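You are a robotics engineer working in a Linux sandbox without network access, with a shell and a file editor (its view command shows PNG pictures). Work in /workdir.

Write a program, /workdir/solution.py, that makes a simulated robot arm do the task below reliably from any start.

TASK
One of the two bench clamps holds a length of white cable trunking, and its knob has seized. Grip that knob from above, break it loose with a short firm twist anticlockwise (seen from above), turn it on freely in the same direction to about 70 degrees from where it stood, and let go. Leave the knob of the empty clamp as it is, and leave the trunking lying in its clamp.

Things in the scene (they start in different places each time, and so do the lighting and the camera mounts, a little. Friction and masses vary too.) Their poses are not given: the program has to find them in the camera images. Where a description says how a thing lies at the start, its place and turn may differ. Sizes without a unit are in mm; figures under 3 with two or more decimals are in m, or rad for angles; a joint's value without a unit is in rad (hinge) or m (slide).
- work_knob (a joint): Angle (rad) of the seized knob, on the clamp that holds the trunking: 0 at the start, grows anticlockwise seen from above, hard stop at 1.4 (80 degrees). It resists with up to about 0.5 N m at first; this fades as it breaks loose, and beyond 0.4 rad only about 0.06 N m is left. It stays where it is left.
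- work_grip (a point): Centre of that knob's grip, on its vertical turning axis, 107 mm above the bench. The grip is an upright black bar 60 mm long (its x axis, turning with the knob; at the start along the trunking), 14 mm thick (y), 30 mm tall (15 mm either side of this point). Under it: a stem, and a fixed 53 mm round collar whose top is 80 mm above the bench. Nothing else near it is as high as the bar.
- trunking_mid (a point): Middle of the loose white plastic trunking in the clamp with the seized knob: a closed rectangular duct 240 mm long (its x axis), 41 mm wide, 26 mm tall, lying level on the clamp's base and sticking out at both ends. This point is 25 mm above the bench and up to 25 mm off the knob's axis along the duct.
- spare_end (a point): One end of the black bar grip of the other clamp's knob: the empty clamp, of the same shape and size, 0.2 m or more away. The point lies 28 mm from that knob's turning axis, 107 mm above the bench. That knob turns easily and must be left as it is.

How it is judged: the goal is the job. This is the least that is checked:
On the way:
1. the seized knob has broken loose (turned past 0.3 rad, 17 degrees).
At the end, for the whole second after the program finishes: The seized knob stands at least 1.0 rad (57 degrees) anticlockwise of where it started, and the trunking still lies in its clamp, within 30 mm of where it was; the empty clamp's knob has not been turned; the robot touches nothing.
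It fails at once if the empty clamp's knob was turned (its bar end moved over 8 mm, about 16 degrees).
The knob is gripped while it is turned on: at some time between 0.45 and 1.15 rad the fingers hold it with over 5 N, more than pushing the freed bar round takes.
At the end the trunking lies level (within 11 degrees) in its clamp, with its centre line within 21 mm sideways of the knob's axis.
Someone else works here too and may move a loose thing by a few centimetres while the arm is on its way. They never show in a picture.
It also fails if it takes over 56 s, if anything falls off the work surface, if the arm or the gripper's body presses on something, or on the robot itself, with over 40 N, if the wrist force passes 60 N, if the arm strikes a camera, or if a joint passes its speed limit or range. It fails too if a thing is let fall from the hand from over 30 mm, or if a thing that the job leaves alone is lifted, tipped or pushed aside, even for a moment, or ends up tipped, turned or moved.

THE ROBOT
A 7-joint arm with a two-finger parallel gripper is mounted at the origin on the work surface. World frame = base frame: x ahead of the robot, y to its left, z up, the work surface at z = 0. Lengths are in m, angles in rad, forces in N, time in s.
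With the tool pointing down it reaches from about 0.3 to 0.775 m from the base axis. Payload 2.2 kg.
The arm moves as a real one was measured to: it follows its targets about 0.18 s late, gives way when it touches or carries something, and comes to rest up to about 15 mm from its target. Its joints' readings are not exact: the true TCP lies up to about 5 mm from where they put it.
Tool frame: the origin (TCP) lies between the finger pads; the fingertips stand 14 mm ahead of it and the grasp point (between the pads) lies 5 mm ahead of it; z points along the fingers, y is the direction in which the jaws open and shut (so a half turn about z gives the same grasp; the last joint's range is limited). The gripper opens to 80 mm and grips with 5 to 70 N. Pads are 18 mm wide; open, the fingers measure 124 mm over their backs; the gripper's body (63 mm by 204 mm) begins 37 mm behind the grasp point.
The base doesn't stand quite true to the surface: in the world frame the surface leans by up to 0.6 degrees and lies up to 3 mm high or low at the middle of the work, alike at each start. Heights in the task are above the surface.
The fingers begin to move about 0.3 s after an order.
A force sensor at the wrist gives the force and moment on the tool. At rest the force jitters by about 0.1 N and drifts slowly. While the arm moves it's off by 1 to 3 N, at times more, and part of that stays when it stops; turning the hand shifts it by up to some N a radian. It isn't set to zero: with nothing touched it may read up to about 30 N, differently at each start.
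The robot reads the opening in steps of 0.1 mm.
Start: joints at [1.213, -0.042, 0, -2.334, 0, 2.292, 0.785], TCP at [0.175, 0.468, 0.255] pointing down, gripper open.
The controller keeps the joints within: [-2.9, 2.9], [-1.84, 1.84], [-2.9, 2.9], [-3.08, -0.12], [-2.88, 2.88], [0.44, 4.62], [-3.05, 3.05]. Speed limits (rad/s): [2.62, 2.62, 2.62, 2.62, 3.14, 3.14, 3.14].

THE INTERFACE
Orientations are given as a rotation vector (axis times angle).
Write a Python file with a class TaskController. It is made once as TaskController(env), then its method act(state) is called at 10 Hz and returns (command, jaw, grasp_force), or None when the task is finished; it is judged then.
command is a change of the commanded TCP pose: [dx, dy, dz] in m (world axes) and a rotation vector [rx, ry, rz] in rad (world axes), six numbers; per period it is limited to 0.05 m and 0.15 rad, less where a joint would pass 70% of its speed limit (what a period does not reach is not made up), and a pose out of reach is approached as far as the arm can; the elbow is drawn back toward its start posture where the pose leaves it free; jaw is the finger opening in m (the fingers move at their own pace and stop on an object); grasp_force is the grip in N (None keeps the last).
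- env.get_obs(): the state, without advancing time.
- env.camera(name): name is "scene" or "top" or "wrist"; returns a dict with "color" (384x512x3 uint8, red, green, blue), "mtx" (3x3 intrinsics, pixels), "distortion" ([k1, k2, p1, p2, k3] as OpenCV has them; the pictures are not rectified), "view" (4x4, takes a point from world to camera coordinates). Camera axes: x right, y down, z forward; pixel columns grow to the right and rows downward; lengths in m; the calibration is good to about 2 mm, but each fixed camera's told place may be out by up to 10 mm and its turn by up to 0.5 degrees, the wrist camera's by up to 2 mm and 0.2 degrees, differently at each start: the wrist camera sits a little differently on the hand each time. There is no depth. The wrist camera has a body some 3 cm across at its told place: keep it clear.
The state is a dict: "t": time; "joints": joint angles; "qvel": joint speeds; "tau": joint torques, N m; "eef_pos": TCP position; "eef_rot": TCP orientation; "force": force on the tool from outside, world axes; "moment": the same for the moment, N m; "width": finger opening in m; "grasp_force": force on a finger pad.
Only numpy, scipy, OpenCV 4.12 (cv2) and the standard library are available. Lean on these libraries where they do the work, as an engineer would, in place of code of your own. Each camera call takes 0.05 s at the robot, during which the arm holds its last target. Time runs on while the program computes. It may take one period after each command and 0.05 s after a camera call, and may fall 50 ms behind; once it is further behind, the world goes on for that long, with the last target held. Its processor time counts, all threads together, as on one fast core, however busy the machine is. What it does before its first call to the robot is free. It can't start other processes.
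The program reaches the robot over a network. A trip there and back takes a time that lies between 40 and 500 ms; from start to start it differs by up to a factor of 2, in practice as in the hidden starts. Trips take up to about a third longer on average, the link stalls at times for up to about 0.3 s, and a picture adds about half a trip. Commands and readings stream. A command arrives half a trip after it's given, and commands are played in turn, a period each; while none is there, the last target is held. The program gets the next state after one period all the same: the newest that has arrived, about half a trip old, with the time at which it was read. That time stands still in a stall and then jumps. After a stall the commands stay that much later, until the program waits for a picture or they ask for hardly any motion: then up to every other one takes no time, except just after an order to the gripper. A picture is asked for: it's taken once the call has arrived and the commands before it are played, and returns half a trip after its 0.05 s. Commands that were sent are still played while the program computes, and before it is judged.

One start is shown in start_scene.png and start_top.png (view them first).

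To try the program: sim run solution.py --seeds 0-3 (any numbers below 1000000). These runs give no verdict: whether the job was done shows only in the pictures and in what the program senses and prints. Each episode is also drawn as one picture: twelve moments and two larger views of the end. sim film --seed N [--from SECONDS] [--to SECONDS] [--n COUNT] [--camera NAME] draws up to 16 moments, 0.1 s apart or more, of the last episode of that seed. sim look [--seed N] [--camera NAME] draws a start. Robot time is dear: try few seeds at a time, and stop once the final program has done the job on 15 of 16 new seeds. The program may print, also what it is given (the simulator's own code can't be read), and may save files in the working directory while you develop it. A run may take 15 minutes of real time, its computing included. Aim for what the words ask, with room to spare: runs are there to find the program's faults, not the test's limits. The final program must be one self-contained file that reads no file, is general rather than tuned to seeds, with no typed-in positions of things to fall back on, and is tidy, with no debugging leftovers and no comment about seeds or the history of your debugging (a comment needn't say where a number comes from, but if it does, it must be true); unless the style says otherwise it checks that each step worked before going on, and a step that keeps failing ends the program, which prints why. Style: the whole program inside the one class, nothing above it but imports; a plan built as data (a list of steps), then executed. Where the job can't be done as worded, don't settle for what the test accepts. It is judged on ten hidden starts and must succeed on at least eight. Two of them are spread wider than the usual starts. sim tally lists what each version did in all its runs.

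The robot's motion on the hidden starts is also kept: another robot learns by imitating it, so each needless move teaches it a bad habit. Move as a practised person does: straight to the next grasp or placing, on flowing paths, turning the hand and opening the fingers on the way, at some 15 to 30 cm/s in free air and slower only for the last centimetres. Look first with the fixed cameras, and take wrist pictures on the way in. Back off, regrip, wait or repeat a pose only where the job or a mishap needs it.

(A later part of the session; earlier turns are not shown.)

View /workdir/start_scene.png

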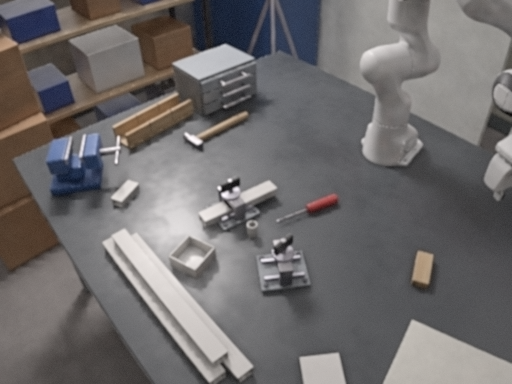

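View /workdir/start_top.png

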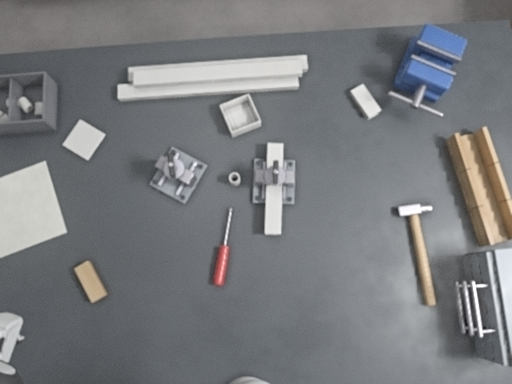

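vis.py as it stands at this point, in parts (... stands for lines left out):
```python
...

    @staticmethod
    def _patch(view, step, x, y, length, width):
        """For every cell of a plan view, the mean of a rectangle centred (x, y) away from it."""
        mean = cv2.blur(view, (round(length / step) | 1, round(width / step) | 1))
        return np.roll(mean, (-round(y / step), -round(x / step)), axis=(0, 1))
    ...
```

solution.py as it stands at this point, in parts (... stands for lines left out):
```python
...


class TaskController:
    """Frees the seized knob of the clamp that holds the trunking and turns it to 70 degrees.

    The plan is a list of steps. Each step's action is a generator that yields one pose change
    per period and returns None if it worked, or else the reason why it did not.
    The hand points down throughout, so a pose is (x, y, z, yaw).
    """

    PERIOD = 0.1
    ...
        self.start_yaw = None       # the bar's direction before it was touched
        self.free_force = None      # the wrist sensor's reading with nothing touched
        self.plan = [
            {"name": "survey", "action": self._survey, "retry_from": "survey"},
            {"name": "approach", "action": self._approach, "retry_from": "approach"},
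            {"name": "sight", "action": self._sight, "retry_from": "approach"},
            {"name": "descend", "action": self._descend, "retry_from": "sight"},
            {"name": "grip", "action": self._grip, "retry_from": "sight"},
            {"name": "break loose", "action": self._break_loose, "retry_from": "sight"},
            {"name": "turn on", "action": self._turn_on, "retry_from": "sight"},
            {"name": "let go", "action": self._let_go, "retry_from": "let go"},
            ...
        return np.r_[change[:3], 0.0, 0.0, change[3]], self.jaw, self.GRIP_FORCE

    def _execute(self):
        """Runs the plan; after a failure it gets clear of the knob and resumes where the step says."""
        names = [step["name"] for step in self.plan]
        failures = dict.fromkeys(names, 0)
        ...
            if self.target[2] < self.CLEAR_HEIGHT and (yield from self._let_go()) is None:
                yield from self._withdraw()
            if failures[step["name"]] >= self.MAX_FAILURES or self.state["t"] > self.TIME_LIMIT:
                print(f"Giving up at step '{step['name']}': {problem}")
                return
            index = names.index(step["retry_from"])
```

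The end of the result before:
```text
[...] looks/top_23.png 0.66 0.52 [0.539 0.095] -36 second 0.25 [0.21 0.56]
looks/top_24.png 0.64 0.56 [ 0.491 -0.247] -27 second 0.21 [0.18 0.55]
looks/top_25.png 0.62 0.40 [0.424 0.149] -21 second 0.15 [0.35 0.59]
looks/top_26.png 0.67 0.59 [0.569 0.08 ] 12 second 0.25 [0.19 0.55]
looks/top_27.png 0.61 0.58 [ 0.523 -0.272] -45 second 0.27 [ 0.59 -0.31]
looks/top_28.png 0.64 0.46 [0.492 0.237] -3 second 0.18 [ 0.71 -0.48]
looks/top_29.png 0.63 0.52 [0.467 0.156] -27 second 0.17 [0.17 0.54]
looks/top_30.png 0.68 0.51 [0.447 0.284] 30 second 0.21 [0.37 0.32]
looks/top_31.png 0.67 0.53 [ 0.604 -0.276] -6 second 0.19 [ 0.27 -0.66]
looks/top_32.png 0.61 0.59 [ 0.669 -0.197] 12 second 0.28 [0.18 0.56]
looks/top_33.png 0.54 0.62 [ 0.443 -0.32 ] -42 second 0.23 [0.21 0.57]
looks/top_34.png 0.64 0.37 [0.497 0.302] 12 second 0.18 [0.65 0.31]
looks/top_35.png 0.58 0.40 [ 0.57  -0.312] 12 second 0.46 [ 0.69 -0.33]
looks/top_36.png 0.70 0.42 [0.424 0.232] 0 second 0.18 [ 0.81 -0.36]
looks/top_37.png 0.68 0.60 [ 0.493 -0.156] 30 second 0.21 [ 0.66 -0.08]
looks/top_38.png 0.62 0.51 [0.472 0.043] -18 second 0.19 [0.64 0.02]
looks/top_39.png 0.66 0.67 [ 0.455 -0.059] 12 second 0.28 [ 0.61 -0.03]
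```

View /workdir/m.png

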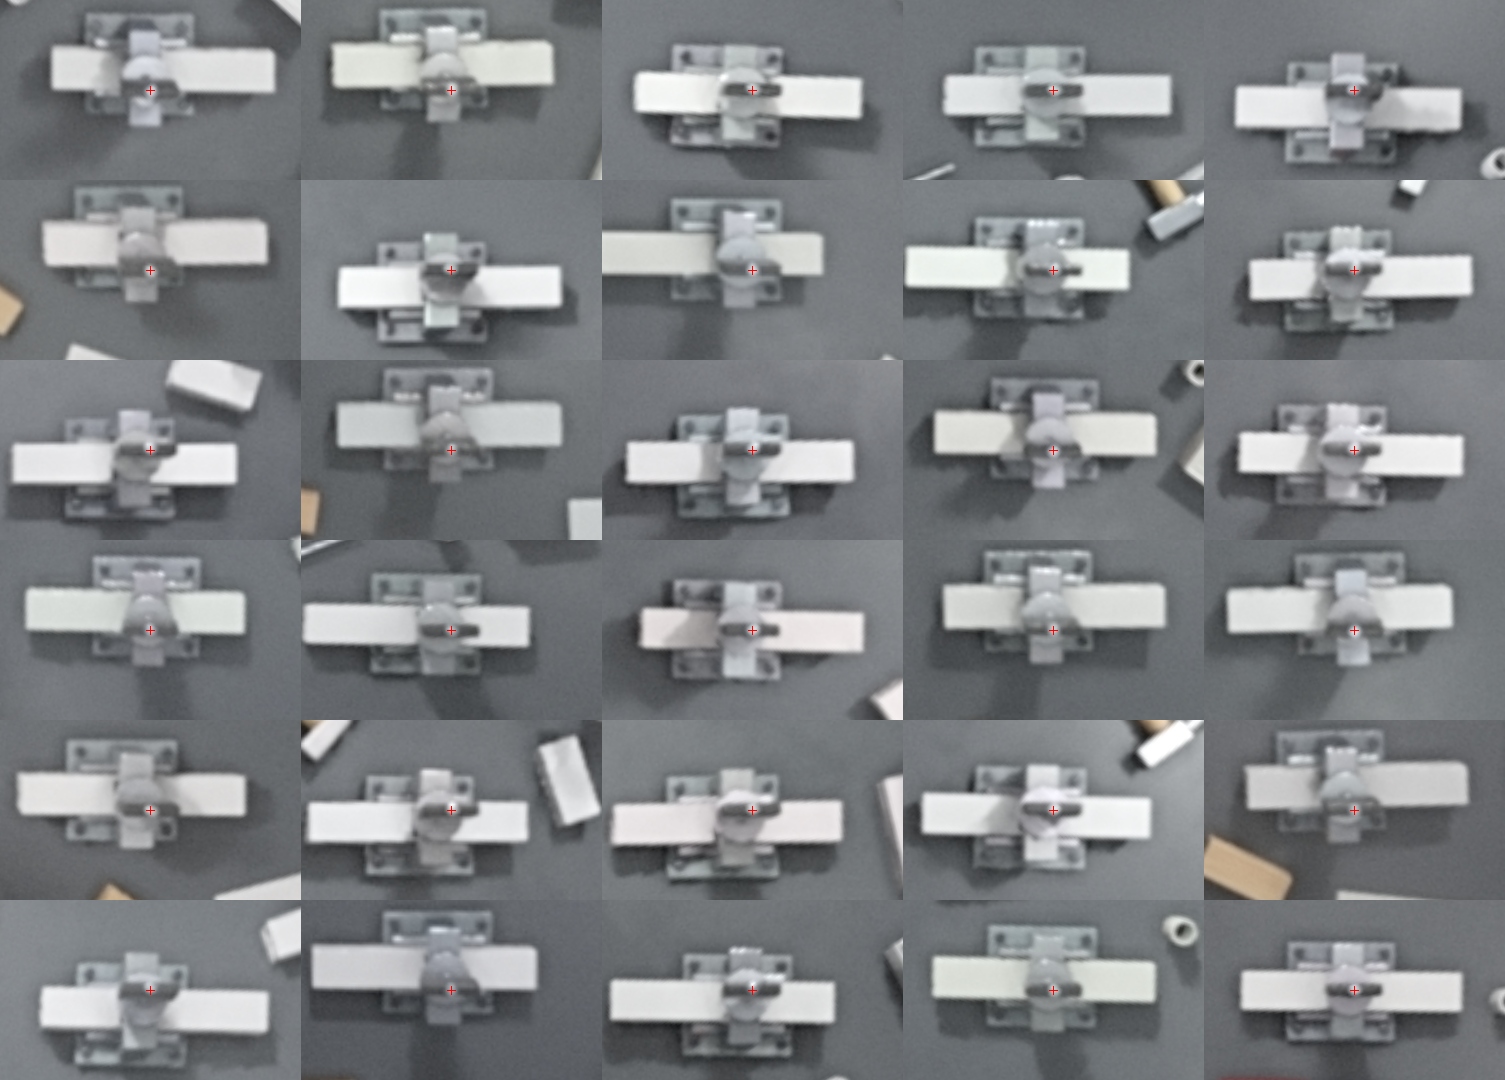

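```bash
cd /workdir; cat > solution.py <<'E'
import cv2
import numpy as np
from scipy.ndimage import gaussian_filter1d, map_coordinates
from scipy.spatial.transform import Rotation


class TaskController:
    """Frees the seized knob of the clamp that holds the trunking and turns it to 70 degrees.

    The plan is a list of steps. A step's action returns None if it worked, or else the reason why
    it did not; an action that moves is a generator that yields one pose change per period.
    The hand points down throughout, so a pose is (x, y, z, yaw).
    """

    PERIOD = 0.1
    MAX_FAILURES = 3            # of any one step
    LAST_RETRY = 42.0           # no new attempt is begun after this time

    # The work (m)
    WORK_CENTRE = np.array([0.5, 0.0])      # middle of the searched part of the bench
    TRUNKING_TOP = 0.038
    BAR_TOP = 0.122
    BAR_THICKNESS = 0.014
    CAP_TOP = 0.126             # the bright cap on the bar marks the knob's axis
    CAP_RADIUS = 0.0055

    # The hand (m, m/s, N, N m)
    GRIP_HEIGHT = 0.112         # TCP height that puts the grasp point at the middle of the bar
    VIEW_HEIGHT = 0.20
    VIEW_SETBACK = 0.02         # the wrist camera sits ahead of the TCP
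    BASE_CLEARANCE = 0.38
    TRAVEL_SPEED = 0.28
    JAW_OPEN = 0.056
    GRIP_FORCE = 60.0
    MAX_FORCE = 30.0
    MAX_TORQUE = 2.0

    # The knob's angle (rad)
    TWIST_ANGLE = 0.5
    LOOSE_ANGLE = 0.32
    GOAL_ANGLE = np.radians(70)
    GOAL_TOLERANCE = np.radians(6)

    def __init__(self, env):
        self.env = env
        self.state = None
        self.target = None          # the commanded pose
        self.jaw = self.JAW_OPEN
        self.knob = None            # xy of the knob's axis
        self.bar_yaw = None         # the bar's direction as last seen
        self.start_yaw = None       # the bar's direction before it was touched
        self.unloaded = None        # a state read just before the fingers reach the knob
        self.plan = [
            {"name": "survey", "action": self._survey, "retry_from": "survey"},
            {"name": "approach", "action": self._approach, "retry_from": "approach"},
            {"name": "sight", "action": self._sight, "retry_from": "approach"},
            {"name": "descend", "action": self._descend, "retry_from": "sight"},
            {"name": "grip", "action": self._grip, "retry_from": "sight"},
            {"name": "break loose", "action": self._break_loose, "retry_from": "sight"},
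            {"name": "turn on", "action": self._turn_on, "retry_from": "sight"},
            {"name": "let go", "action": self._let_go, "retry_from": "let go"},
            {"name": "withdraw", "action": self._withdraw, "retry_from": "withdraw"},
            {"name": "inspect", "action": self._inspect, "retry_from": "sight"},
        ]
        self.changes = self._execute()

    def act(self, state):
        self.state = state
        if self.target is None:
            self.target = self._pose()
        change = next(self.changes, None)
        if change is None:
            return None
        return np.r_[change[:3], 0.0, 0.0, change[3]], self.jaw, self.GRIP_FORCE

    def _execute(self):
        """Runs the plan; after a failure it gets clear of the knob and resumes where the step says."""
        names = [step["name"] for step in self.plan]
        failures = dict.fromkeys(names, 0)
        index = 0
        while index < len(self.plan):
            step = self.plan[index]
            outcome = step["action"]()
            problem = (yield from outcome) if isinstance(outcome, Generator) else outcome
            if problem is None:
                index += 1
                continue
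            print(f"Step '{step['name']}' failed: {problem}")
            failures[step["name"]] += 1
            yield from self._get_clear()
            if failures[step["name"]] >= self.MAX_FAILURES or self.state["t"] > self.LAST_RETRY:
                print(f"Giving up at step '{step['name']}': {problem}")
                return
            index = names.index(step["retry_from"])

    # ---------------------------------------------------------------- steps

    def _survey(self):
        """Finds the knob over the trunking; the second fixed camera is asked only if the first is unsure."""
        matches = []
        for name in ("top", "scene"):
            matches.append(self._find_loaded_clamp(self.env.camera(name)))
            if matches[-1][0] > 0.8:
                break
        score, self.knob, yaw = max(matches, key=lambda match: match[0])
        if score < 0.5:
            return "no clamp with trunking in it is to be seen"
        # Of the two equal grasps, the one with the camera outward keeps the last joint mid-range.
        self.bar_yaw = self._nearest_half_turn(yaw, np.arctan2(self.knob[1], self.knob[0]))
        return None

    def _approach(self):
        """One sweep to the place above the knob from which the wrist camera sees it."""
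        behind = self.VIEW_SETBACK * np.array([np.cos(self.bar_yaw), np.sin(self.bar_yaw)])
        start, goal = self.target, np.r_[self.knob - behind, self.VIEW_HEIGHT, self.bar_yaw]
        middle = (start[:2] + goal[:2]) / 2
        bow = np.r_[middle * max(0.0, self.BASE_CLEARANCE / np.linalg.norm(middle) - 1), 0, 0]
        cruise = max(np.linalg.norm(goal[:3] - start[:3]) / self.TRAVEL_SPEED, abs(goal[3] - start[3]) / 1.1)
        for u in self._progress(cruise + 0.5, ramp=0.5):
            yield self._command(start + u * (goal - start) + 4 * u * (1 - u) * bow)
        if not (yield from self._wait(lambda: np.linalg.norm(self._pose()[:3] - goal[:3]) < 0.1)):
            return "the arm did not get above the knob"
        return None

    def _sight(self):
        """Measures the knob's axis and the bar's direction with the wrist camera."""
        picture = self.env.camera("wrist")
        expected_knob, expected_yaw = self.knob, self.bar_yaw
        problem = self._measure_knob(picture)
        if problem:
            return problem
        if np.linalg.norm(self.knob - expected_knob) > 0.045 or abs(self.bar_yaw - expected_yaw) > 0.3:
            return "the knob is seen too obliquely to measure it well"
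        if self.start_yaw is None:
            if not self._trunking_under_knob(picture):
                return "there is no trunking under this knob"
            self.start_yaw = self.bar_yaw
        return None

    def _descend(self):
        """Curves in over the knob and down astride the bar, cancelling the arm's sideways error."""
        start, goal = self.target, np.r_[self.knob, self.GRIP_HEIGHT, self.bar_yaw]
        sent, droop = [start], np.zeros(2)
        progress = self._progress(1.1, ramp=0.5)
        for tick, u in enumerate(np.r_[progress, np.ones(25)]):
            pose = self._pose()
            if tick == 0 or pose[2] > self.BAR_TOP + 0.03:
                self.unloaded = self.state
            if self._overloaded():
                return "the hand met something on the way down"
            error = np.abs(pose - goal)
            if tick >= len(progress) and error[2] < 0.008 and np.hypot(*error[:2]) < 0.005:
                return None
            # The readings are late, so each is compared with the command that was sent at its height.
            path = np.array(sent[::-1])
            aimed_at = [np.interp(pose[2], path[:, 2], path[:, axis]) for axis in (0, 1)]
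            if tick >= len(progress) + 8:
                aimed_at = sent[-8][:2]
            droop = np.clip(droop + 0.3 * (pose[:2] - aimed_at - droop), -0.02, 0.02)
            aim = start + np.sin(np.pi / 2 * min(u / 0.6, 1.0)) * (goal - start)
            aim[:3] = *(aim[:2] - droop), start[2] + u * (goal[2] - start[2])
            sent.append(aim)
            yield self._command(aim)
        return "the fingers did not come to rest astride the bar"

    def _grip(self):
        self.jaw = 0.0
        if not (yield from self._wait(self._holding)):
            return f"the fingers do not hold the bar (opening {self.state['width'] * 1000:.0f} mm)"
        return None

    def _break_loose(self):
        """A short firm twist; a knob that an earlier attempt has freed needs none."""
        if self.bar_yaw - self.start_yaw > self.LOOSE_ANGLE:
            return None
        return (yield from self._turn(self.TWIST_ANGLE, 0.7, lambda angle: angle > self.LOOSE_ANGLE))

    def _turn_on(self):
        return (yield from self._turn(
            self.GOAL_ANGLE, 1.2, lambda angle: abs(angle - self.GOAL_ANGLE) < self.GOAL_TOLERANCE))

    def _let_go(self):
        self.jaw = self.JAW_OPEN
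        if not (yield from self._wait(lambda: self.state["width"] > self.BAR_THICKNESS + 0.004)):
            return "the fingers did not open"
        return None

    def _withdraw(self):
        yield from self._glide(np.r_[self.target[:2], self.VIEW_HEIGHT, self.target[3]], 0.9)
        if not (yield from self._wait(lambda: self._pose()[2] > self.BAR_TOP + 0.03)):
            return "the hand did not rise clear of the knob"
        return None

    def _inspect(self):
        """Confirms with the wrist camera that the knob itself stands where the hand turned to."""
        problem = self._measure_knob(self.env.camera("wrist"))
        if problem:
            return problem
        angle = self.bar_yaw - self.start_yaw
        if abs(angle - self.GOAL_ANGLE) > self.GOAL_TOLERANCE:
            return f"the knob stands at {np.degrees(angle):.0f} degrees"
        print(f"Done: the knob stands {np.degrees(angle):.0f} degrees anticlockwise of where it was.")
        return None

    # ---------------------------------------------------------------- motion

    def _turn(self, angle, duration, reached):
        """Turns the held knob to an angle from its start, watching the grip and the load."""
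        start = self.target
        goal = np.r_[start[:3], self.start_yaw + angle]
        progress = self._progress(duration, ramp=0.3)
        for tick, u in enumerate(np.r_[progress, np.ones(20)]):
            if self._overloaded():
                return "the knob resists far more than it should"
            if not self._holding():
                return "the bar slipped in the fingers"
            if tick >= len(progress) and reached(self._pose()[3] - self.start_yaw):
                return None
            yield self._command(start + u * (goal - start))
        return "the knob did not follow"

    def _get_clear(self):
        """After a mishap down at the knob: takes the strain off, opens the fingers and rises."""
        if self.target[2] < self.VIEW_HEIGHT - 0.005:
            yield from self._glide(self._pose(), 0.4)
            if (yield from self._let_go()) is None:
                yield from self._withdraw()

    def _glide(self, goal, duration):
        start = self.target
        for u in self._progress(duration, ramp=duration / 2):
            yield self._command(start + u * (goal - start))

    def _wait(self, condition, timeout=3.0):
        """Holds the target until the condition is met; returns whether it was."""
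        for _ in range(round(timeout / self.PERIOD)):
            if condition():
                return True
            yield np.zeros(4)
        return condition()

    def _command(self, pose):
        change, self.target = pose - self.target, pose
        return change

    def _progress(self, duration, ramp):
        """The share of a move done after each period, speeding up and slowing down smoothly."""
        count = int(np.ceil(duration / self.PERIOD - 1e-6))
        time = (np.arange(count) + 0.5) * self.PERIOD
        speed = 1 - np.cos(np.pi * np.minimum(np.minimum(time, time[::-1]) / ramp, 1.0))
        return np.cumsum(speed) / speed.sum()

    # ---------------------------------------------------------------- senses

    def _pose(self):
        """The measured pose, its yaw unwrapped to lie near the commanded one."""
        x_axis = Rotation.from_rotvec(self.state["eef_rot"]).as_matrix()[:, 0]
        yaw = np.arctan2(x_axis[1], x_axis[0])
        if self.target is not None:
            yaw = np.unwrap([self.target[3], yaw])[1]
        return np.r_[self.state["eef_pos"], yaw]

    def _holding(self):
        return (abs(self.state["width"] - self.BAR_THICKNESS) < 0.004
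                and self.state["grasp_force"] > self.GRIP_FORCE / 2)

    def _overloaded(self):
        force = np.linalg.norm(np.subtract(self.state["force"], self.unloaded["force"]))
        torque = abs(self.state["moment"][2] - self.unloaded["moment"][2])
        return force > self.MAX_FORCE or torque > self.MAX_TORQUE

    @staticmethod
    def _nearest_half_turn(yaw, reference):
        return yaw + np.pi * np.round((reference - yaw) / np.pi)

    # ---------------------------------------------------------------- vision

    def _find_loaded_clamp(self, picture):
        """The best match (score, knob xy, yaw) to a knob over a length of trunking, from a fixed camera."""
        image = self._brightness(picture)
        ducts = [self._find_duct(picture, image, yaw) for yaw in np.radians(np.arange(-90, 90, 3))]
        matches = []
        for duct_score, middle, yaw in sorted(ducts, key=lambda duct: -duct[0])[:8]:
            bar_score, knob = self._find_bar_over_duct(picture, image, middle, yaw)
            matches.append((duct_score + min(bar_score, duct_score, 0.35), knob, yaw))
        return max(matches, key=lambda match: match[0])

    def _find_duct(self, picture, image, yaw):
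        """The best match (contrast, middle xy, yaw) to the two white ends of a 240 mm duct along yaw."""
        step = 0.004
        view, to_world = self._plan_view(picture, image, self.WORK_CENTRE, yaw, self.TRUNKING_TOP, 0.55, step)
        band = self._band_contrast(view, step)
        contrasts = []
        for end in (-1, 1):
            contrasts += [np.roll(band, -round(end * x / step), axis=1) for x in (0.084, 0.104)]
            contrasts.append(self._patch(view, step, end * 0.108, 0, 0.012, 0.028)
                             - self._patch(view, step, end * 0.132, 0, 0.012, 0.028))
        score = (np.min(contrasts, axis=0) + np.minimum(contrasts, 0.6).mean(axis=0)) / 2
        _, peak, _, cell = cv2.minMaxLoc(score)
        return peak, to_world @ [*cell, 1], yaw

    def _find_bar_over_duct(self, picture, image, middle, yaw):
        """The best match (contrast, xy) to a dark bar with a bright cap, along and above the duct."""
        step = 0.001
        view, to_world = self._plan_view(picture, image, middle, yaw, self.BAR_TOP, 0.08, step)
        arms = np.maximum(*(self._patch(view, step, x, 0, 0.018, 0.008) for x in (-0.018, 0.018)))
        flanks = np.mean([self._patch(view, step, 0, y, 0.05, 0.004) for y in (-0.013, 0.013)], axis=0)
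        score = (self._patch(view, step, 0, 0, 0.007, 0.007) + flanks) / 2 - arms
        offset = np.abs(np.arange(len(view)) - len(view) // 2) * step
        over_duct = (offset[:, None] < 0.012) & (offset < 0.04)
        _, peak, _, cell = cv2.minMaxLoc(score, over_duct.astype(np.uint8))
        return peak, to_world @ [*cell, 1]

    def _measure_knob(self, picture):
        """Updates the knob's axis and the bar's direction from a wrist picture, or says why it cannot."""
        image = self._brightness(picture)
        cap_contrast, axis = self._find_cap(picture, image)
        bar_contrast, yaw = self._find_bar_yaw(picture, image, axis)
        if cap_contrast < 0.12 or bar_contrast < 0.1:
            return "the wrist camera does not see the knob"
        self.knob, self.bar_yaw = axis, self._nearest_half_turn(yaw, self.target[3])
        return None

    def _find_cap(self, picture, image):
        """The best match (contrast, xy) to the knob's cap: a disc brighter than its rim on every side."""
        step = 0.0005
        view, to_world = self._plan_view(picture, image, self.knob, 0.0, self.CAP_TOP, 0.07, step)
        view = cv2.GaussianBlur(view, (0, 0), 0.8)
        angles = np.arange(24) * np.pi / 12

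        def ring(radius):
            shifts = np.rint(radius / step * np.column_stack([np.sin(angles), np.cos(angles)]))
            return np.array([np.roll(view, shift, axis=(0, 1)) for shift in shifts.astype(int)])

        rim = np.minimum(ring(self.CAP_RADIUS - 0.0012) - ring(self.CAP_RADIUS + 0.0012), 0.6)
        weaker_of_opposites = np.minimum(rim[:12], rim[12:])
        _, peak, _, cell = cv2.minMaxLoc(cv2.GaussianBlur(weaker_of_opposites.mean(axis=0), (0, 0), 1.0))
        return peak, to_world @ [*cell, 1]

    def _find_bar_yaw(self, picture, image, axis):
        """The best match (contrast, yaw) to the two long edges of the dark bar through the axis."""
        step = 0.0005
        view, _ = self._plan_view(picture, image, axis, 0.0, self.BAR_TOP, 0.04, step)
        view = cv2.GaussianBlur(view, (0, 0), 0.8)
        yaws = np.radians(np.arange(0, 180, 0.5))[:, None, None]
        along = np.linspace(-0.026, 0.026, 27) / step
        score = np.zeros(len(yaws))
        for side in (-1, 1):
            across = side * np.arange(0.004, 0.0121, step)[:, None] / step
            rows = len(view) // 2 + along * np.sin(yaws) + across * np.cos(yaws)
            columns = len(view) // 2 + along * np.cos(yaws) - across * np.sin(yaws)
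            strip = map_coordinates(view, [rows, columns], order=1)
            outward_rise = np.clip(strip[:, 4:] - strip[:, :-4], -0.2, 0.6)
            score += outward_rise.mean(axis=2).max(axis=1) / 2
        score = gaussian_filter1d(score, 3, mode="wrap")
        return score.max(), yaws.ravel()[score.argmax()]

    def _trunking_under_knob(self, picture):
        """Whether a white band as wide as the trunking comes out of this clamp along the bar."""
        step = 0.002
        view, _ = self._plan_view(
            picture, self._brightness(picture), self.knob, self.bar_yaw, self.TRUNKING_TOP, 0.16, step)
        offset = np.abs(np.arange(len(view)) - len(view) // 2) * step
        beyond_clamp = (offset[:, None] < 0.015) & (offset > 0.06)
        return self._band_contrast(view, step)[beyond_clamp].max() > 0.15

    def _band_contrast(self, view, step):
        """For every cell, how much brighter a trunking-wide band along the rows is than both its sides."""
        def lane(y):
            return self._patch(view, step, 0, y, 0.02, step)

        return np.min([lane(-0.012), lane(0), lane(0.012)], axis=0) - np.maximum(lane(-0.028), lane(0.028))

    @staticmethod
    def _brightness(picture):
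        """Log of the weakest colour channel, so that differences are contrasts whatever the lighting."""
        return np.log(picture["color"].min(axis=2).astype(np.float32) + 10.0)

    @staticmethod
    def _plan_view(picture, image, centre, yaw, height, half_size, step):
        """Resamples the image on a level square grid about centre, each row running along yaw.

        Returns the view and the 2x3 matrix that takes (column, row, 1) to world xy.
        """
        half = round(half_size / step)
        axes = step * np.array([[np.cos(yaw), -np.sin(yaw)], [np.sin(yaw), np.cos(yaw)]])
        to_world = np.column_stack([axes, centre - axes @ [half, half]])
        to_camera = picture["view"][:3] @ np.vstack([to_world, [0, 0, height], [0, 0, 1]])
        maps = cv2.initUndistortRectifyMap(
            picture["mtx"], np.asarray(picture["distortion"], float), np.linalg.inv(to_camera),
            np.eye(3), (2 * half + 1, 2 * half + 1), cv2.CV_32FC1)
        return cv2.remap(image, *maps, cv2.INTER_LINEAR, borderValue=float(image[::8, ::8].mean())), to_world

    @staticmethod
    def _patch(view, step, x, y, length, width):
        """For every cell of a plan view, the mean of a rectangle centred (x, y) away from it."""
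        mean = cv2.blur(view, (round(length / step) | 1, round(width / step) | 1))
        return np.roll(mean, (-round(y / step), -round(x / step)), axis=(0, 1))
E
sed -i '1i from collections.abc import Generator\n' solution.py
cat > devtail.py <<'E'

import pickle, time
Base=TaskController
class Env:
    def __init__(s,env): s.env=env; s.pics=[]
    def camera(s,n):
        c=s.env.camera(n); s.pics.append((n,c)); return c
    def get_obs(s): return s.env.get_obs()
class TaskController(Base):
    def __init__(self,env):
        super().__init__(Env(env)); self.log=[]; self.cur=''; self.meas=[]
        for st in self.plan:
            def w(f=st['action'],n=st['name']):
                self.cur=n; return f()
            st['action']=w
    def _measure_knob(self,p):
        k=self.knob; r=super()._measure_knob(p); self.meas.append((k,self.knob,self.bar_yaw)); return r
    def act(self,s):
        r=super().act(s); self.log.append((self.cur,s,self.target.copy(),self._pose(),self.jaw))
        if r is None:
            n=f'{time.time():.3f}'; print('log',n)
            pickle.dump(dict(log=self.log,pics=self.env.pics,meas=self.meas,y0=self.start_yaw),open(f'/workdir/data/run_{n}.pkl','wb'))
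        return r
E
cat > show.py <<'E'
import pickle,glob,sys,numpy as np
np.set_printoptions(precision=1,suppress=True,linewidth=220,floatmode='fixed')
for f in sorted(glob.glob('data/run*'))[-int(sys.argv[1]):]:
    d=pickle.load(open(f,'rb')); print(f,[(a*1e3,b*1e3,round(np.degrees(y),1)) for a,b,y in d['meas']])
    g=np.r_[d['meas'][0][1],.112,d['y0']]; k=np.array([1e3,1e3,1e3,57.3]); s0=[l[1] for l in d['log'] if l[0]=='descend'][4]
    for n,s,t,p,j in d['log']:
        if n!='approach': print('%-11s %.2f'%(n,s['t']),'cmd',(t-g)*k,'meas',(p-g)*k,'F',s['force']-s0['force'],'Mz %.2f w %.1f g %.0f'%(s['moment'][2]-s0['moment'][2],s['width']*1e3,s['grasp_force']))
E
cat solution.py devtail.py > dev.py; sim run dev.py --seeds 0-1; python3 show.py 2
```

```text
seed 0: ran (11.5 s, 0.15 s of it while the program computed)
  peaks (forces smoothed over 0.04 s; joint_speed as a share of its limit): {'wrist_N': 7.4, 'joint_speed': 0.35}
  printed:
    Done: the knob stands 68 degrees anticlockwise of where it was.
    log 1799222726.174
seed 1: ran (11.93 s, 0.2 s of it while the program computed)
  peaks (forces smoothed over 0.04 s; joint_speed as a share of its limit): {'wrist_N': 11.68, 'joint_speed': 0.36}
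  printed:
    Done: the knob stands 70 degrees anticlockwise of where it was.
    log 1799222726.680
seed 0 drawn, picture: /workdir/pics/film_7_0.png
seed 1 drawn, picture: /workdir/pics/film_7_1.png
2 run
data/run_1799222726.174.pkl [(array([442.8, 246.3]), array([436.8, 243.3]), np.float64(-3.0)), (array([436.8, 243.3]), array([437.8, 242.3]), np.float64(65.5))]
descend     2.14 cmd [  3.0 -10.4  87.6  -0.0] meas [-70.0  52.2 101.7  17.3] F [-0.1  1.6  0.5] Mz -0.01 w 56.0 g 0
descend     2.77 cmd [ 6.1 -9.2 84.6 -0.0] meas [-20.0  -1.4  87.0   1.4] F [ 0.8 -1.3 -0.3] Mz -0.00 w 56.0 g 0
descend     2.88 cmd [10.4 -8.9 77.3 -0.0] meas [-20.0  -1.2  87.1   1.3] F [ 0.7 -1.4  0.1] Mz 0.01 w 56.0 g 0
descend     2.98 cmd [14.7 -9.4 65.6 -0.0] meas [-20.0  -1.1  87.1   1.3] F [ 0.6 -1.4  0.1] Mz 0.00 w 56.0 g 0
descend     3.09 cmd [18.4 -9.8 51.3 -0.0] meas [-19.4  -1.5  87.3   1.2] F [0.0 0.0 0.0] Mz 0.00 w 56.0 g 0
descend     3.18 cmd [17.1 -7.0 36.7  0.0] meas [-14.5  -5.0  87.8   0.6] F [ 0.3 -1.4 -0.0] Mz 0.00 w 56.0 g 0
descend     3.28 cmd [15.1 -4.9 22.4  0.0] meas [ -7.0 -10.5  87.3  -0.2] F [ 0.9 -1.7  0.7] Mz 0.00 w 56.0 g 0
descend     3.39 cmd [12.8 -2.0 10.7  0.0] meas [ -0.7 -13.9  83.6  -0.6] F [ 0.8 -2.0  0.8] Mz 0.01 w 56.0 g 0
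descend     3.48 cmd [11.1  0.2  3.4  0.0] meas [  2.4 -14.4  78.6  -0.7] F [ 0.7 -1.3  0.8] Mz 0.01 w 56.0 g 0
descend     3.58 cmd [10.2  1.5  0.4  0.0] meas [  5.7 -13.6  68.3  -0.7] F [ 0.9 -1.6  0.8] Mz 0.00 w 56.0 g 0
descend     3.68 cmd [10.0  1.9  0.0  0.0] meas [  7.8 -12.7  55.0  -0.7] F [ 1.2 -1.5  0.7] Mz 0.00 w 56.0 g 0
descend     3.76 cmd [9.9 2.3 0.0 0.0] meas [  8.0 -11.4  43.5  -0.7] F [ 1.3 -1.7  0.6] Mz 0.00 w 56.0 g 0
descend     3.89 cmd [9.6 2.4 0.0 0.0] meas [ 6.4 -7.8 23.2 -0.6] F [ 1.2 -1.3 -0.6] Mz -0.00 w 56.0 g 0
descend     3.98 cmd [9.3 2.6 0.0 0.0] meas [ 4.5 -5.1 11.5 -0.4] F [ 0.4 -1.1  0.1] Mz 0.01 w 56.0 g 0
grip        4.09 cmd [9.3 2.6 0.0 0.0] meas [ 2.5 -2.7  2.1 -0.1] F [ 0.7 -1.1 -0.6] Mz 0.01 w 56.0 g 0
grip        4.18 cmd [9.3 2.6 0.0 0.0] meas [ 1.8 -1.5 -1.6  0.0] F [ 0.7 -1.5 -0.6] Mz 0.03 w 56.0 g 0
grip        4.29 cmd [9.3 2.6 0.0 0.0] meas [ 2.1 -0.8 -2.0  0.0] F [ 0.7 -1.2  0.0] Mz -0.01 w 56.0 g 0
grip        4.37 cmd [9.3 2.6 0.0 0.0] meas [ 2.7 -0.4 -1.6  0.0] F [ 0.7 -1.3 -0.4] Mz 0.02 w 56.0 g 0
grip        4.49 cmd [9.3 2.6 0.0 0.0] meas [ 3.2 -0.1 -1.3 -0.0] F [ 0.7 -1.3 -0.4] Mz -0.01 w 56.0 g 0
grip        4.58 cmd [9.3 2.6 0.0 0.0] meas [ 3.1  0.1 -1.4 -0.0] F [ 1.0 -1.4 -0.1] Mz 0.04 w 56.0 g 0
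grip        4.69 cmd [9.3 2.6 0.0 0.0] meas [ 2.9  0.3 -1.5 -0.1] F [ 0.5 -1.5  0.1] Mz 0.02 w 56.0 g 0
grip        4.79 cmd [9.3 2.6 0.0 0.0] meas [ 2.8  0.4 -1.6 -0.1] F [ 0.6 -1.6 -0.1] Mz 0.01 w 50.5 g 0
grip        4.86 cmd [9.3 2.6 0.0 0.0] meas [ 2.8  0.5 -1.6 -0.1] F [ 0.6 -1.5 -0.2] Mz 0.01 w 44.4 g 0
grip        4.99 cmd [9.3 2.6 0.0 0.0] meas [ 2.7  0.6 -1.7 -0.1] F [ 0.9 -1.7 -0.0] Mz 0.01 w 31.1 g 0
grip        5.08 cmd [9.3 2.6 0.0 0.0] meas [ 2.7  0.7 -1.7 -0.1] F [ 0.7 -1.5 -0.1] Mz 0.01 w 22.0 g 0
break loose 5.17 cmd [9.3 2.6 0.0 0.5] meas [ 2.8  0.5 -1.8 -0.1] F [-4.5 -3.9  4.7] Mz -0.00 w 13.8 g 60
break loose 5.28 cmd [9.3 2.6 0.0 4.1] meas [ 2.8  0.5 -1.8 -0.2] F [-4.1 -3.8  5.0] Mz 0.06 w 13.8 g 60
break loose 5.38 cmd [ 9.3  2.6  0.0 10.7] meas [ 2.8  0.5 -1.8 -0.2] F [-3.5 -4.1  5.3] Mz 0.09 w 13.8 g 60
break loose 5.48 cmd [ 9.3  2.6  0.0 17.9] meas [ 2.8  0.5 -1.8 -0.2] F [-3.6 -4.4  5.3] Mz 0.12 w 13.8 g 60
break loose 5.59 cmd [ 9.3  2.6  0.0 24.6] meas [ 2.8  0.5 -1.8 -0.2] F [-3.9 -4.6  5.2] Mz 0.15 w 13.8 g 60
break loose 5.68 cmd [ 9.3  2.6  0.0 28.2] meas [ 2.8  0.5 -1.8 -0.2] F [-3.3 -4.8  5.4] Mz 0.13 w 13.8 g 60
break loose 5.79 cmd [ 9.3  2.6  0.0 28.6] meas [ 2.7  0.5 -1.8  0.8] F [-2.6 -4.7  5.3] Mz -0.32 w 13.8 g 60
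break loose 5.89 cmd [ 9.3  2.6  0.0 28.6] meas [ 2.7  0.6 -1.8  4.1] F [-1.5 -3.3  4.5] Mz -0.52 w 13.8 g 60
break loose 5.98 cmd [ 9.3  2.6  0.0 28.6] meas [ 2.7  0.7 -1.8  9.2] F [-1.6 -1.3  4.6] Mz -0.36 w 13.8 g 60
break loose 6.08 cmd [ 9.3  2.6  0.0 28.6] meas [ 2.7  0.9 -1.8 15.1] F [-2.1 -0.3  4.2] Mz -0.24 w 13.8 g 60
turn on     6.19 cmd [ 9.3  2.6  0.0 29.0] meas [ 2.7  1.0 -1.8 21.7] F [-2.4 -0.6  4.1] Mz -0.08 w 13.8 g 60
turn on     6.28 cmd [ 9.3  2.6  0.0 31.3] meas [ 2.6  1.1 -1.8 24.8] F [-3.2  0.1  3.7] Mz -0.03 w 13.8 g 60
turn on     6.37 cmd [ 9.3  2.6  0.0 35.5] meas [ 2.6  1.2 -1.8 26.1] F [-2.5  0.0  4.0] Mz -0.06 w 13.8 g 60
turn on     6.47 cmd [ 9.3  2.6  0.0 40.1] meas [ 2.6  1.2 -1.8 26.8] F [-2.6  0.4  4.4] Mz -0.05 w 13.8 g 60
turn on     6.59 cmd [ 9.3  2.6  0.0 44.7] meas [ 2.6  1.2 -1.8 27.1] F [-2.5  0.2  3.9] Mz -0.07 w 13.8 g 60
turn on     6.69 cmd [ 9.3  2.6  0.0 49.3] meas [ 2.6  1.3 -1.8 27.3] F [-2.3  0.2  4.1] Mz -0.08 w 13.8 g 60
turn on     6.79 cmd [ 9.3  2.6  0.0 53.9] meas [ 2.6  1.3 -1.8 28.4] F [-2.8  0.1  3.9] Mz -0.09 w 13.8 g 60
turn on     6.88 cmd [ 9.3  2.6  0.0 58.5] meas [ 2.6  1.3 -1.8 30.5] F [-2.8  0.5  4.2] Mz -0.08 w 13.8 g 60
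turn on     6.98 cmd [ 9.3  2.6  0.0 63.1] meas [ 2.5  1.4 -1.8 34.5] F [-3.2  1.3  3.7] Mz -0.08 w 13.8 g 60
turn on     7.09 cmd [ 9.3  2.6  0.0 67.4] meas [ 2.5  1.5 -1.8 39.1] F [-3.9  2.2  3.1] Mz -0.10 w 13.8 g 60
turn on     7.19 cmd [ 9.3  2.6  0.0 69.7] meas [ 2.4  1.7 -1.8 43.6] F [-3.8  2.5  2.0] Mz -0.09 w 13.8 g 60
turn on     7.28 cmd [ 9.3  2.6  0.0 70.0] meas [ 2.4  1.8 -1.7 47.8] F [-4.3  2.3  0.1] Mz -0.08 w 13.8 g 60
turn on     7.39 cmd [ 9.3  2.6  0.0 70.0] meas [ 2.3  1.9 -1.7 52.7] F [-6.0  2.5  0.2] Mz -0.09 w 13.8 g 60
turn on     7.49 cmd [ 9.3  2.6  0.0 70.0] meas [ 2.2  2.0 -1.7 57.3] F [-6.8  2.9  0.1] Mz -0.08 w 13.8 g 60
turn on     7.58 cmd [ 9.3  2.6  0.0 70.0] meas [ 2.1  2.1 -1.7 61.4] F [-6.7  2.9 -0.8] Mz -0.09 w 13.8 g 60
turn on     7.64 cmd [ 9.3  2.6  0.0 70.0] meas [ 2.1  2.1 -1.7 63.7] F [-7.6  3.0 -0.6] Mz -0.08 w 13.8 g 60
let go      7.78 cmd [ 9.3  2.6  0.0 70.0] meas [ 2.0  2.2 -1.7 67.2] F [-7.8  3.4 -0.9] Mz -0.07 w 13.8 g 60
let go      7.88 cmd [ 9.3  2.6  0.0 70.0] meas [ 2.0  2.2 -1.7 68.1] F [-8.4  2.7  0.4] Mz -0.08 w 13.8 g 60
let go      7.98 cmd [ 9.3  2.6  0.0 70.0] meas [ 2.0  2.2 -1.7 68.4] F [-8.6  2.9  0.1] Mz -0.09 w 13.8 g 60
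let go      8.09 cmd [ 9.3  2.6  0.0 70.0] meas [ 2.0  2.2 -1.7 68.6] F [-8.7  3.4  0.5] Mz -0.09 w 13.8 g 60
let go      8.19 cmd [ 9.3  2.6  0.0 70.0] meas [ 2.0  2.2 -1.7 68.6] F [-8.6  3.3  0.7] Mz -0.08 w 13.8 g 60
let go      8.28 cmd [ 9.3  2.6  0.0 70.0] meas [ 2.0  2.2 -1.7 68.7] F [-8.6  3.3  0.3] Mz -0.08 w 13.8 g 60
let go      8.39 cmd [ 9.3  2.6  0.0 70.0] meas [ 2.0  2.2 -1.7 68.7] F [-9.0  3.0  0.6] Mz -0.06 w 13.8 g 60
withdraw    8.49 cmd [ 9.3  2.6  0.6 70.0] meas [ 1.6  2.6 -2.1 68.9] F [-4.0  4.3  0.4] Mz 0.01 w 19.3 g 0
withdraw    8.57 cmd [ 9.3  2.6  5.5 70.0] meas [ 1.8  2.6 -1.9 68.9] F [-4.1  4.7  0.3] Mz -0.01 w 26.2 g 0
withdraw    8.69 cmd [ 9.3  2.6 17.0 70.0] meas [ 2.0  2.7 -1.8 69.0] F [-4.4  4.6  0.3] Mz -0.02 w 38.6 g 0
withdraw    8.76 cmd [ 9.3  2.6 34.2 70.0] meas [ 2.1  2.6 -1.8 69.0] F [-4.1  4.8  0.2] Mz -0.01 w 45.3 g 0
withdraw    8.89 cmd [ 9.3  2.6 53.8 70.0] meas [ 2.4  2.1 -1.8 69.0] F [-4.4  4.6  0.3] Mz -0.01 w 55.0 g 0
withdraw    8.97 cmd [ 9.3  2.6 71.0 70.0] meas [ 2.5  1.8 -1.8 69.0] F [-4.6  4.3  0.4] Mz -0.04 w 55.7 g 0
withdraw    9.08 cmd [ 9.3  2.6 82.5 70.0] meas [ 3.3  1.7 -1.4 69.0] F [-5.2  4.2  0.1] Mz -0.01 w 56.0 g 0
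withdraw    9.19 cmd [ 9.3  2.6 87.4 70.0] meas [ 5.4  2.5  1.1 69.1] F [-4.4  3.8 -0.4] Mz 0.01 w 56.0 g 0
withdraw    9.28 cmd [ 9.3  2.6 88.0 70.0] meas [ 7.3  3.2  6.9 69.1] F [-4.4  4.8 -0.3] Mz -0.00 w 56.0 g 0
withdraw    9.39 cmd [ 9.3  2.6 88.0 70.0] meas [ 9.5  3.6 22.9 69.2] F [-5.3  4.5 -0.4] Mz -0.01 w 56.0 g 0
withdraw    9.45 cmd [ 9.3  2.6 88.0 70.0] meas [10.5  3.7 33.9 69.2] F [-4.1  4.7  0.2] Mz -0.00 w 56.0 g 0
inspect     9.57 cmd [ 9.3  2.6 88.0 70.0] meas [11.4  3.9 57.3 69.3] F [-4.0  4.4  0.9] Mz 0.00 w 56.0 g 0
data/run_1799222726.680.pkl [(array([ 407.7, -100.5]), array([ 416.7, -116.0]), np.float64(39.0)), (array([ 416.7, -116.0]), array([ 417.7, -117.0]), np.float64(108.5))]
descend     3.24 cmd [-20.0 -14.7  87.6   0.0] meas [-38.8  61.5  94.2   1.5] F [ 0.6 -1.3 -0.7] Mz -0.00 w 56.0 g 0
descend     3.73 cmd [-16.6 -10.6  84.6   0.0] meas [-32.7   6.0  88.1  -0.6] F [ 0.9 -1.4 -0.1] Mz -0.01 w 56.0 g 0
descend     3.83 cmd [ -9.9 -11.7  77.3   0.0] meas [-32.3   7.1  87.8  -0.5] F [ 0.4 -1.0 -0.2] Mz -0.01 w 56.0 g 0
descend     3.93 cmd [ -1.4 -12.9  65.6   0.0] meas [-32.1   7.5  87.8  -0.4] F [ 0.1 -0.8  0.3] Mz 0.01 w 56.0 g 0
descend     4.03 cmd [  4.8 -10.0  51.3   0.0] meas [-31.2   4.7  88.2  -0.4] F [0.0 0.0 0.0] Mz 0.00 w 56.0 g 0
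descend     4.14 cmd [ 6.5 -5.4 36.7  0.0] meas [-28.6  -3.1  88.5  -0.6] F [ 0.6 -1.7  0.9] Mz -0.03 w 56.0 g 0
descend     4.24 cmd [ 6.5 -6.0 22.4  0.0] meas [-25.7  -6.6  87.0  -0.7] F [ 0.2 -1.9  0.7] Mz -0.02 w 56.0 g 0
descend     4.33 cmd [ 6.2 -5.4 10.7  0.0] meas [-21.1  -6.8  83.3  -0.8] F [-0.2 -1.7  1.3] Mz -0.02 w 56.0 g 0
descend     4.42 cmd [ 6.1 -5.5  3.4  0.0] meas [-15.0  -6.0  76.3  -0.8] F [ 0.2 -2.8  1.6] Mz -0.03 w 56.0 g 0
descend     4.54 cmd [ 6.5 -6.5  0.4  0.0] meas [-7.3 -3.5 62.2 -0.8] F [ 1.1 -1.8  1.3] Mz -0.02 w 56.0 g 0
descend     4.60 cmd [ 7.1 -7.2  0.0  0.0] meas [-4.6 -1.5 53.3 -0.8] F [ 1.4 -1.9  1.4] Mz -0.01 w 56.0 g 0
descend     4.73 cmd [ 7.5 -7.2  0.0  0.0] meas [-1.8  1.6 31.7 -0.6] F [ 1.1 -1.2  0.8] Mz -0.02 w 56.0 g 0
descend     4.83 cmd [ 7.7 -7.3  0.0  0.0] meas [-1.9  1.7 17.4 -0.6] F [ 0.6 -1.3  0.3] Mz -0.01 w 56.0 g 0
grip        4.94 cmd [ 7.7 -7.3  0.0  0.0] meas [-2.3  0.6  6.2 -0.6] F [ 0.8 -1.5 -0.1] Mz -0.02 w 56.0 g 0
grip        5.03 cmd [ 7.7 -7.3  0.0  0.0] meas [-2.2 -0.6  1.4 -0.5] F [ 0.5 -1.6  0.0] Mz -0.01 w 56.0 g 0
grip        5.13 cmd [ 7.7 -7.3  0.0  0.0] meas [-1.3 -2.1 -0.6 -0.6] F [ 1.0 -1.2  0.6] Mz -0.01 w 56.0 g 0
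grip        5.23 cmd [ 7.7 -7.3  0.0  0.0] meas [-0.2 -2.8 -0.2 -0.6] F [ 0.7 -0.8  0.7] Mz -0.02 w 56.0 g 0
grip        5.34 cmd [ 7.7 -7.3  0.0  0.0] meas [ 0.8 -3.1  0.2 -0.7] F [ 0.5 -1.3  0.7] Mz 0.00 w 56.0 g 0
grip        5.43 cmd [ 7.7 -7.3  0.0  0.0] meas [ 1.1 -3.0  0.3 -0.7] F [ 0.6 -1.5  0.8] Mz -0.01 w 56.0 g 0
grip        5.54 cmd [ 7.7 -7.3  0.0  0.0] meas [ 1.2 -2.8  0.1 -0.7] F [ 0.8 -1.2  1.0] Mz 0.00 w 53.3 g 0
grip        5.63 cmd [ 7.7 -7.3  0.0  0.0] meas [ 1.2 -2.6 -0.0 -0.7] F [ 0.6 -1.2  0.8] Mz -0.03 w 45.2 g 0
grip        5.74 cmd [ 7.7 -7.3  0.0  0.0] meas [ 1.2 -2.5 -0.2 -0.8] F [ 0.1 -1.3  0.7] Mz -0.02 w 34.5 g 0
grip        5.84 cmd [ 7.7 -7.3  0.0  0.0] meas [ 1.3 -2.4 -0.3 -0.8] F [ 0.5 -1.7  0.8] Mz -0.00 w 24.5 g 0
grip        5.94 cmd [ 7.7 -7.3  0.0  0.0] meas [ 1.2 -2.0 -0.4 -0.8] F [-12.2   9.8  17.1] Mz 0.01 w 14.6 g 10
break loose 6.03 cmd [ 7.7 -7.3  0.0  0.5] meas [ 0.8 -1.6 -0.3 -0.6] F [-3.8  1.0  4.9] Mz 0.21 w 13.8 g 60
break loose 6.14 cmd [ 7.7 -7.3  0.0  4.1] meas [ 0.8 -1.6 -0.4 -0.6] F [-4.4 -0.3  6.7] Mz 0.24 w 13.8 g 60
break loose 6.24 cmd [ 7.7 -7.3  0.0 10.7] meas [ 0.8 -1.6 -0.4 -0.6] F [-4.4 -0.7  6.7] Mz 0.22 w 13.8 g 60
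break loose 6.31 cmd [ 7.7 -7.3  0.0 17.9] meas [ 0.8 -1.6 -0.4 -0.6] F [-4.2 -0.6  6.6] Mz 0.22 w 13.8 g 60
break loose 6.44 cmd [ 7.7 -7.3  0.0 24.6] meas [ 0.8 -1.6 -0.4 -0.5] F [-4.2 -0.4  6.2] Mz 0.13 w 13.8 g 60
break loose 6.54 cmd [ 7.7 -7.3  0.0 28.2] meas [ 0.8 -1.6 -0.4  0.2] F [-3.9 -0.5  6.1] Mz -0.14 w 13.8 g 60
break loose 6.63 cmd [ 7.7 -7.3  0.0 28.6] meas [ 0.8 -1.7 -0.4  2.3] F [-2.5 -0.3  5.8] Mz -0.59 w 13.8 g 60
break loose 6.73 cmd [ 7.7 -7.3  0.0 28.6] meas [ 0.9 -1.8 -0.4  7.2] F [-2.6 -0.9  6.1] Mz -0.42 w 13.8 g 60
break loose 6.83 cmd [ 7.7 -7.3  0.0 28.6] meas [ 1.0 -1.9 -0.4 13.0] F [-2.0  0.5  5.0] Mz -0.28 w 13.8 g 60
turn on     6.92 cmd [ 7.7 -7.3  0.0 29.0] meas [ 1.2 -2.0 -0.4 18.8] F [-1.8  0.7  5.1] Mz -0.14 w 13.8 g 60
turn on     7.04 cmd [ 7.7 -7.3  0.0 31.3] meas [ 1.3 -2.1 -0.4 24.2] F [-0.6  0.4  5.0] Mz -0.04 w 13.8 g 60
turn on     7.14 cmd [ 7.7 -7.3  0.0 35.5] meas [ 1.4 -2.1 -0.4 26.0] F [-1.0  0.1  5.5] Mz -0.05 w 13.8 g 60
turn on     7.23 cmd [ 7.7 -7.3  0.0 40.1] meas [ 1.4 -2.1 -0.4 26.7] F [-0.9 -0.4  5.3] Mz -0.02 w 13.8 g 60
turn on     7.33 cmd [ 7.7 -7.3  0.0 44.7] meas [ 1.4 -2.1 -0.4 27.1] F [-1.1 -0.1  5.3] Mz -0.03 w 13.8 g 60
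turn on     7.43 cmd [ 7.7 -7.3  0.0 49.3] meas [ 1.4 -2.0 -0.4 27.8] F [-0.8 -0.1  5.6] Mz -0.04 w 13.8 g 60
turn on     7.55 cmd [ 7.7 -7.3  0.0 53.9] meas [ 1.5 -2.1 -0.4 30.3] F [-0.8 -0.2  5.2] Mz -0.05 w 13.8 g 60
turn on     7.64 cmd [ 7.7 -7.3  0.0 58.5] meas [ 1.6 -2.1 -0.4 33.5] F [0.0 0.0 5.0] Mz -0.06 w 13.8 g 60
turn on     7.74 cmd [ 7.7 -7.3  0.0 63.1] meas [ 1.7 -2.1 -0.4 37.6] F [0.7 0.2 5.4] Mz -0.05 w 13.8 g 60
turn on     7.84 cmd [ 7.7 -7.3  0.0 67.4] meas [ 1.8 -2.2 -0.4 42.1] F [0.7 1.5 4.0] Mz -0.03 w 13.8 g 60
turn on     7.94 cmd [ 7.7 -7.3  0.0 69.7] meas [ 1.9 -2.2 -0.4 46.6] F [2.3 0.6 3.4] Mz -0.04 w 13.8 g 60
turn on     8.05 cmd [ 7.7 -7.3  0.0 70.0] meas [ 2.0 -2.2 -0.4 51.6] F [2.2 1.8 1.0] Mz -0.03 w 13.8 g 60
turn on     8.13 cmd [ 7.7 -7.3  0.0 70.0] meas [ 2.1 -2.2 -0.4 55.4] F [3.8 1.6 0.0] Mz -0.02 w 13.8 g 60
turn on     8.20 cmd [ 7.7 -7.3  0.0 70.0] meas [ 2.2 -2.2 -0.3 58.4] F [ 4.3  2.2 -1.6] Mz -0.02 w 13.8 g 60
turn on     8.30 cmd [ 7.7 -7.3  0.0 70.0] meas [ 2.3 -2.2 -0.3 62.7] F [ 4.2  1.9 -1.6] Mz -0.00 w 13.8 g 60
let go      8.44 cmd [ 7.7 -7.3  0.0 70.0] meas [ 2.4 -2.1 -0.3 66.7] F [ 4.5  2.1 -2.5] Mz 0.02 w 13.8 g 60
let go      8.54 cmd [ 7.7 -7.3  0.0 70.0] meas [ 2.5 -2.1 -0.3 67.9] F [ 4.6  2.0 -2.4] Mz 0.01 w 13.8 g 60
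let go      8.64 cmd [ 7.7 -7.3  0.0 70.0] meas [ 2.5 -2.1 -0.3 68.3] F [ 4.4  1.8 -2.0] Mz 0.01 w 13.8 g 60
let go      8.72 cmd [ 7.7 -7.3  0.0 70.0] meas [ 2.5 -2.1 -0.3 68.5] F [ 4.7  1.9 -2.2] Mz 0.02 w 13.8 g 60
let go      8.82 cmd [ 7.7 -7.3  0.0 70.0] meas [ 2.5 -2.1 -0.3 68.5] F [ 4.4  1.6 -1.9] Mz 0.02 w 13.8 g 60
let go      8.93 cmd [ 7.7 -7.3  0.0 70.0] meas [ 2.5 -2.1 -0.3 68.6] F [ 4.4  1.8 -2.1] Mz 0.02 w 13.8 g 60
let go      9.03 cmd [ 7.7 -7.3  0.0 70.0] meas [ 2.6 -1.6 -0.4 68.7] F [5.0 1.6 0.2] Mz 0.10 w 15.9 g 0
withdraw    9.13 cmd [ 7.7 -7.3  0.6 70.0] meas [ 2.7 -1.2 -0.4 68.7] F [4.6 1.8 0.5] Mz 0.07 w 24.6 g 0
withdraw    9.25 cmd [ 7.7 -7.3  5.5 70.0] meas [ 2.6 -1.5 -0.4 68.7] F [4.8 1.9 0.6] Mz 0.07 w 36.1 g 0
withdraw    9.32 cmd [ 7.7 -7.3 17.0 70.0] meas [ 2.6 -1.7 -0.4 68.7] F [4.4 1.9 0.7] Mz 0.06 w 43.5 g 0
withdraw    9.43 cmd [ 7.7 -7.3 34.2 70.0] meas [ 2.6 -1.8 -0.4 68.7] F [4.3 2.0 0.3] Mz 0.08 w 53.1 g 0
withdraw    9.53 cmd [ 7.7 -7.3 53.8 70.0] meas [ 2.6 -1.8 -0.4 68.7] F [4.3 1.7 0.4] Mz 0.08 w 55.7 g 0
withdraw    9.63 cmd [ 7.7 -7.3 71.0 70.0] meas [ 2.6 -1.8 -0.3 68.7] F [4.6 2.0 0.3] Mz 0.07 w 56.0 g 0
withdraw    9.74 cmd [ 7.7 -7.3 82.5 70.0] meas [ 3.7 -2.0  0.6 68.8] F [4.5 1.9 0.7] Mz 0.08 w 56.0 g 0
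withdraw    9.80 cmd [ 7.7 -7.3 87.4 70.0] meas [ 4.7 -2.2  2.7 68.8] F [3.9 1.5 0.2] Mz 0.07 w 56.0 g 0
withdraw    9.93 cmd [ 7.7 -7.3 88.0 70.0] meas [ 7.0 -2.6 15.8 68.8] F [ 4.9  2.1 -0.9] Mz 0.07 w 56.0 g 0
withdraw    10.03 cmd [ 7.7 -7.3 88.0 70.0] meas [ 8.8 -2.9 31.8 68.8] F [ 5.0  1.7 -0.1] Mz 0.06 w 56.0 g 0
inspect     10.13 cmd [ 7.7 -7.3 88.0 70.0] meas [10.1 -3.0 53.5 68.8] F [5.4 1.6 1.2] Mz 0.07 w 56.0 g 0
```

View /workdir/pics/film_7_0.png

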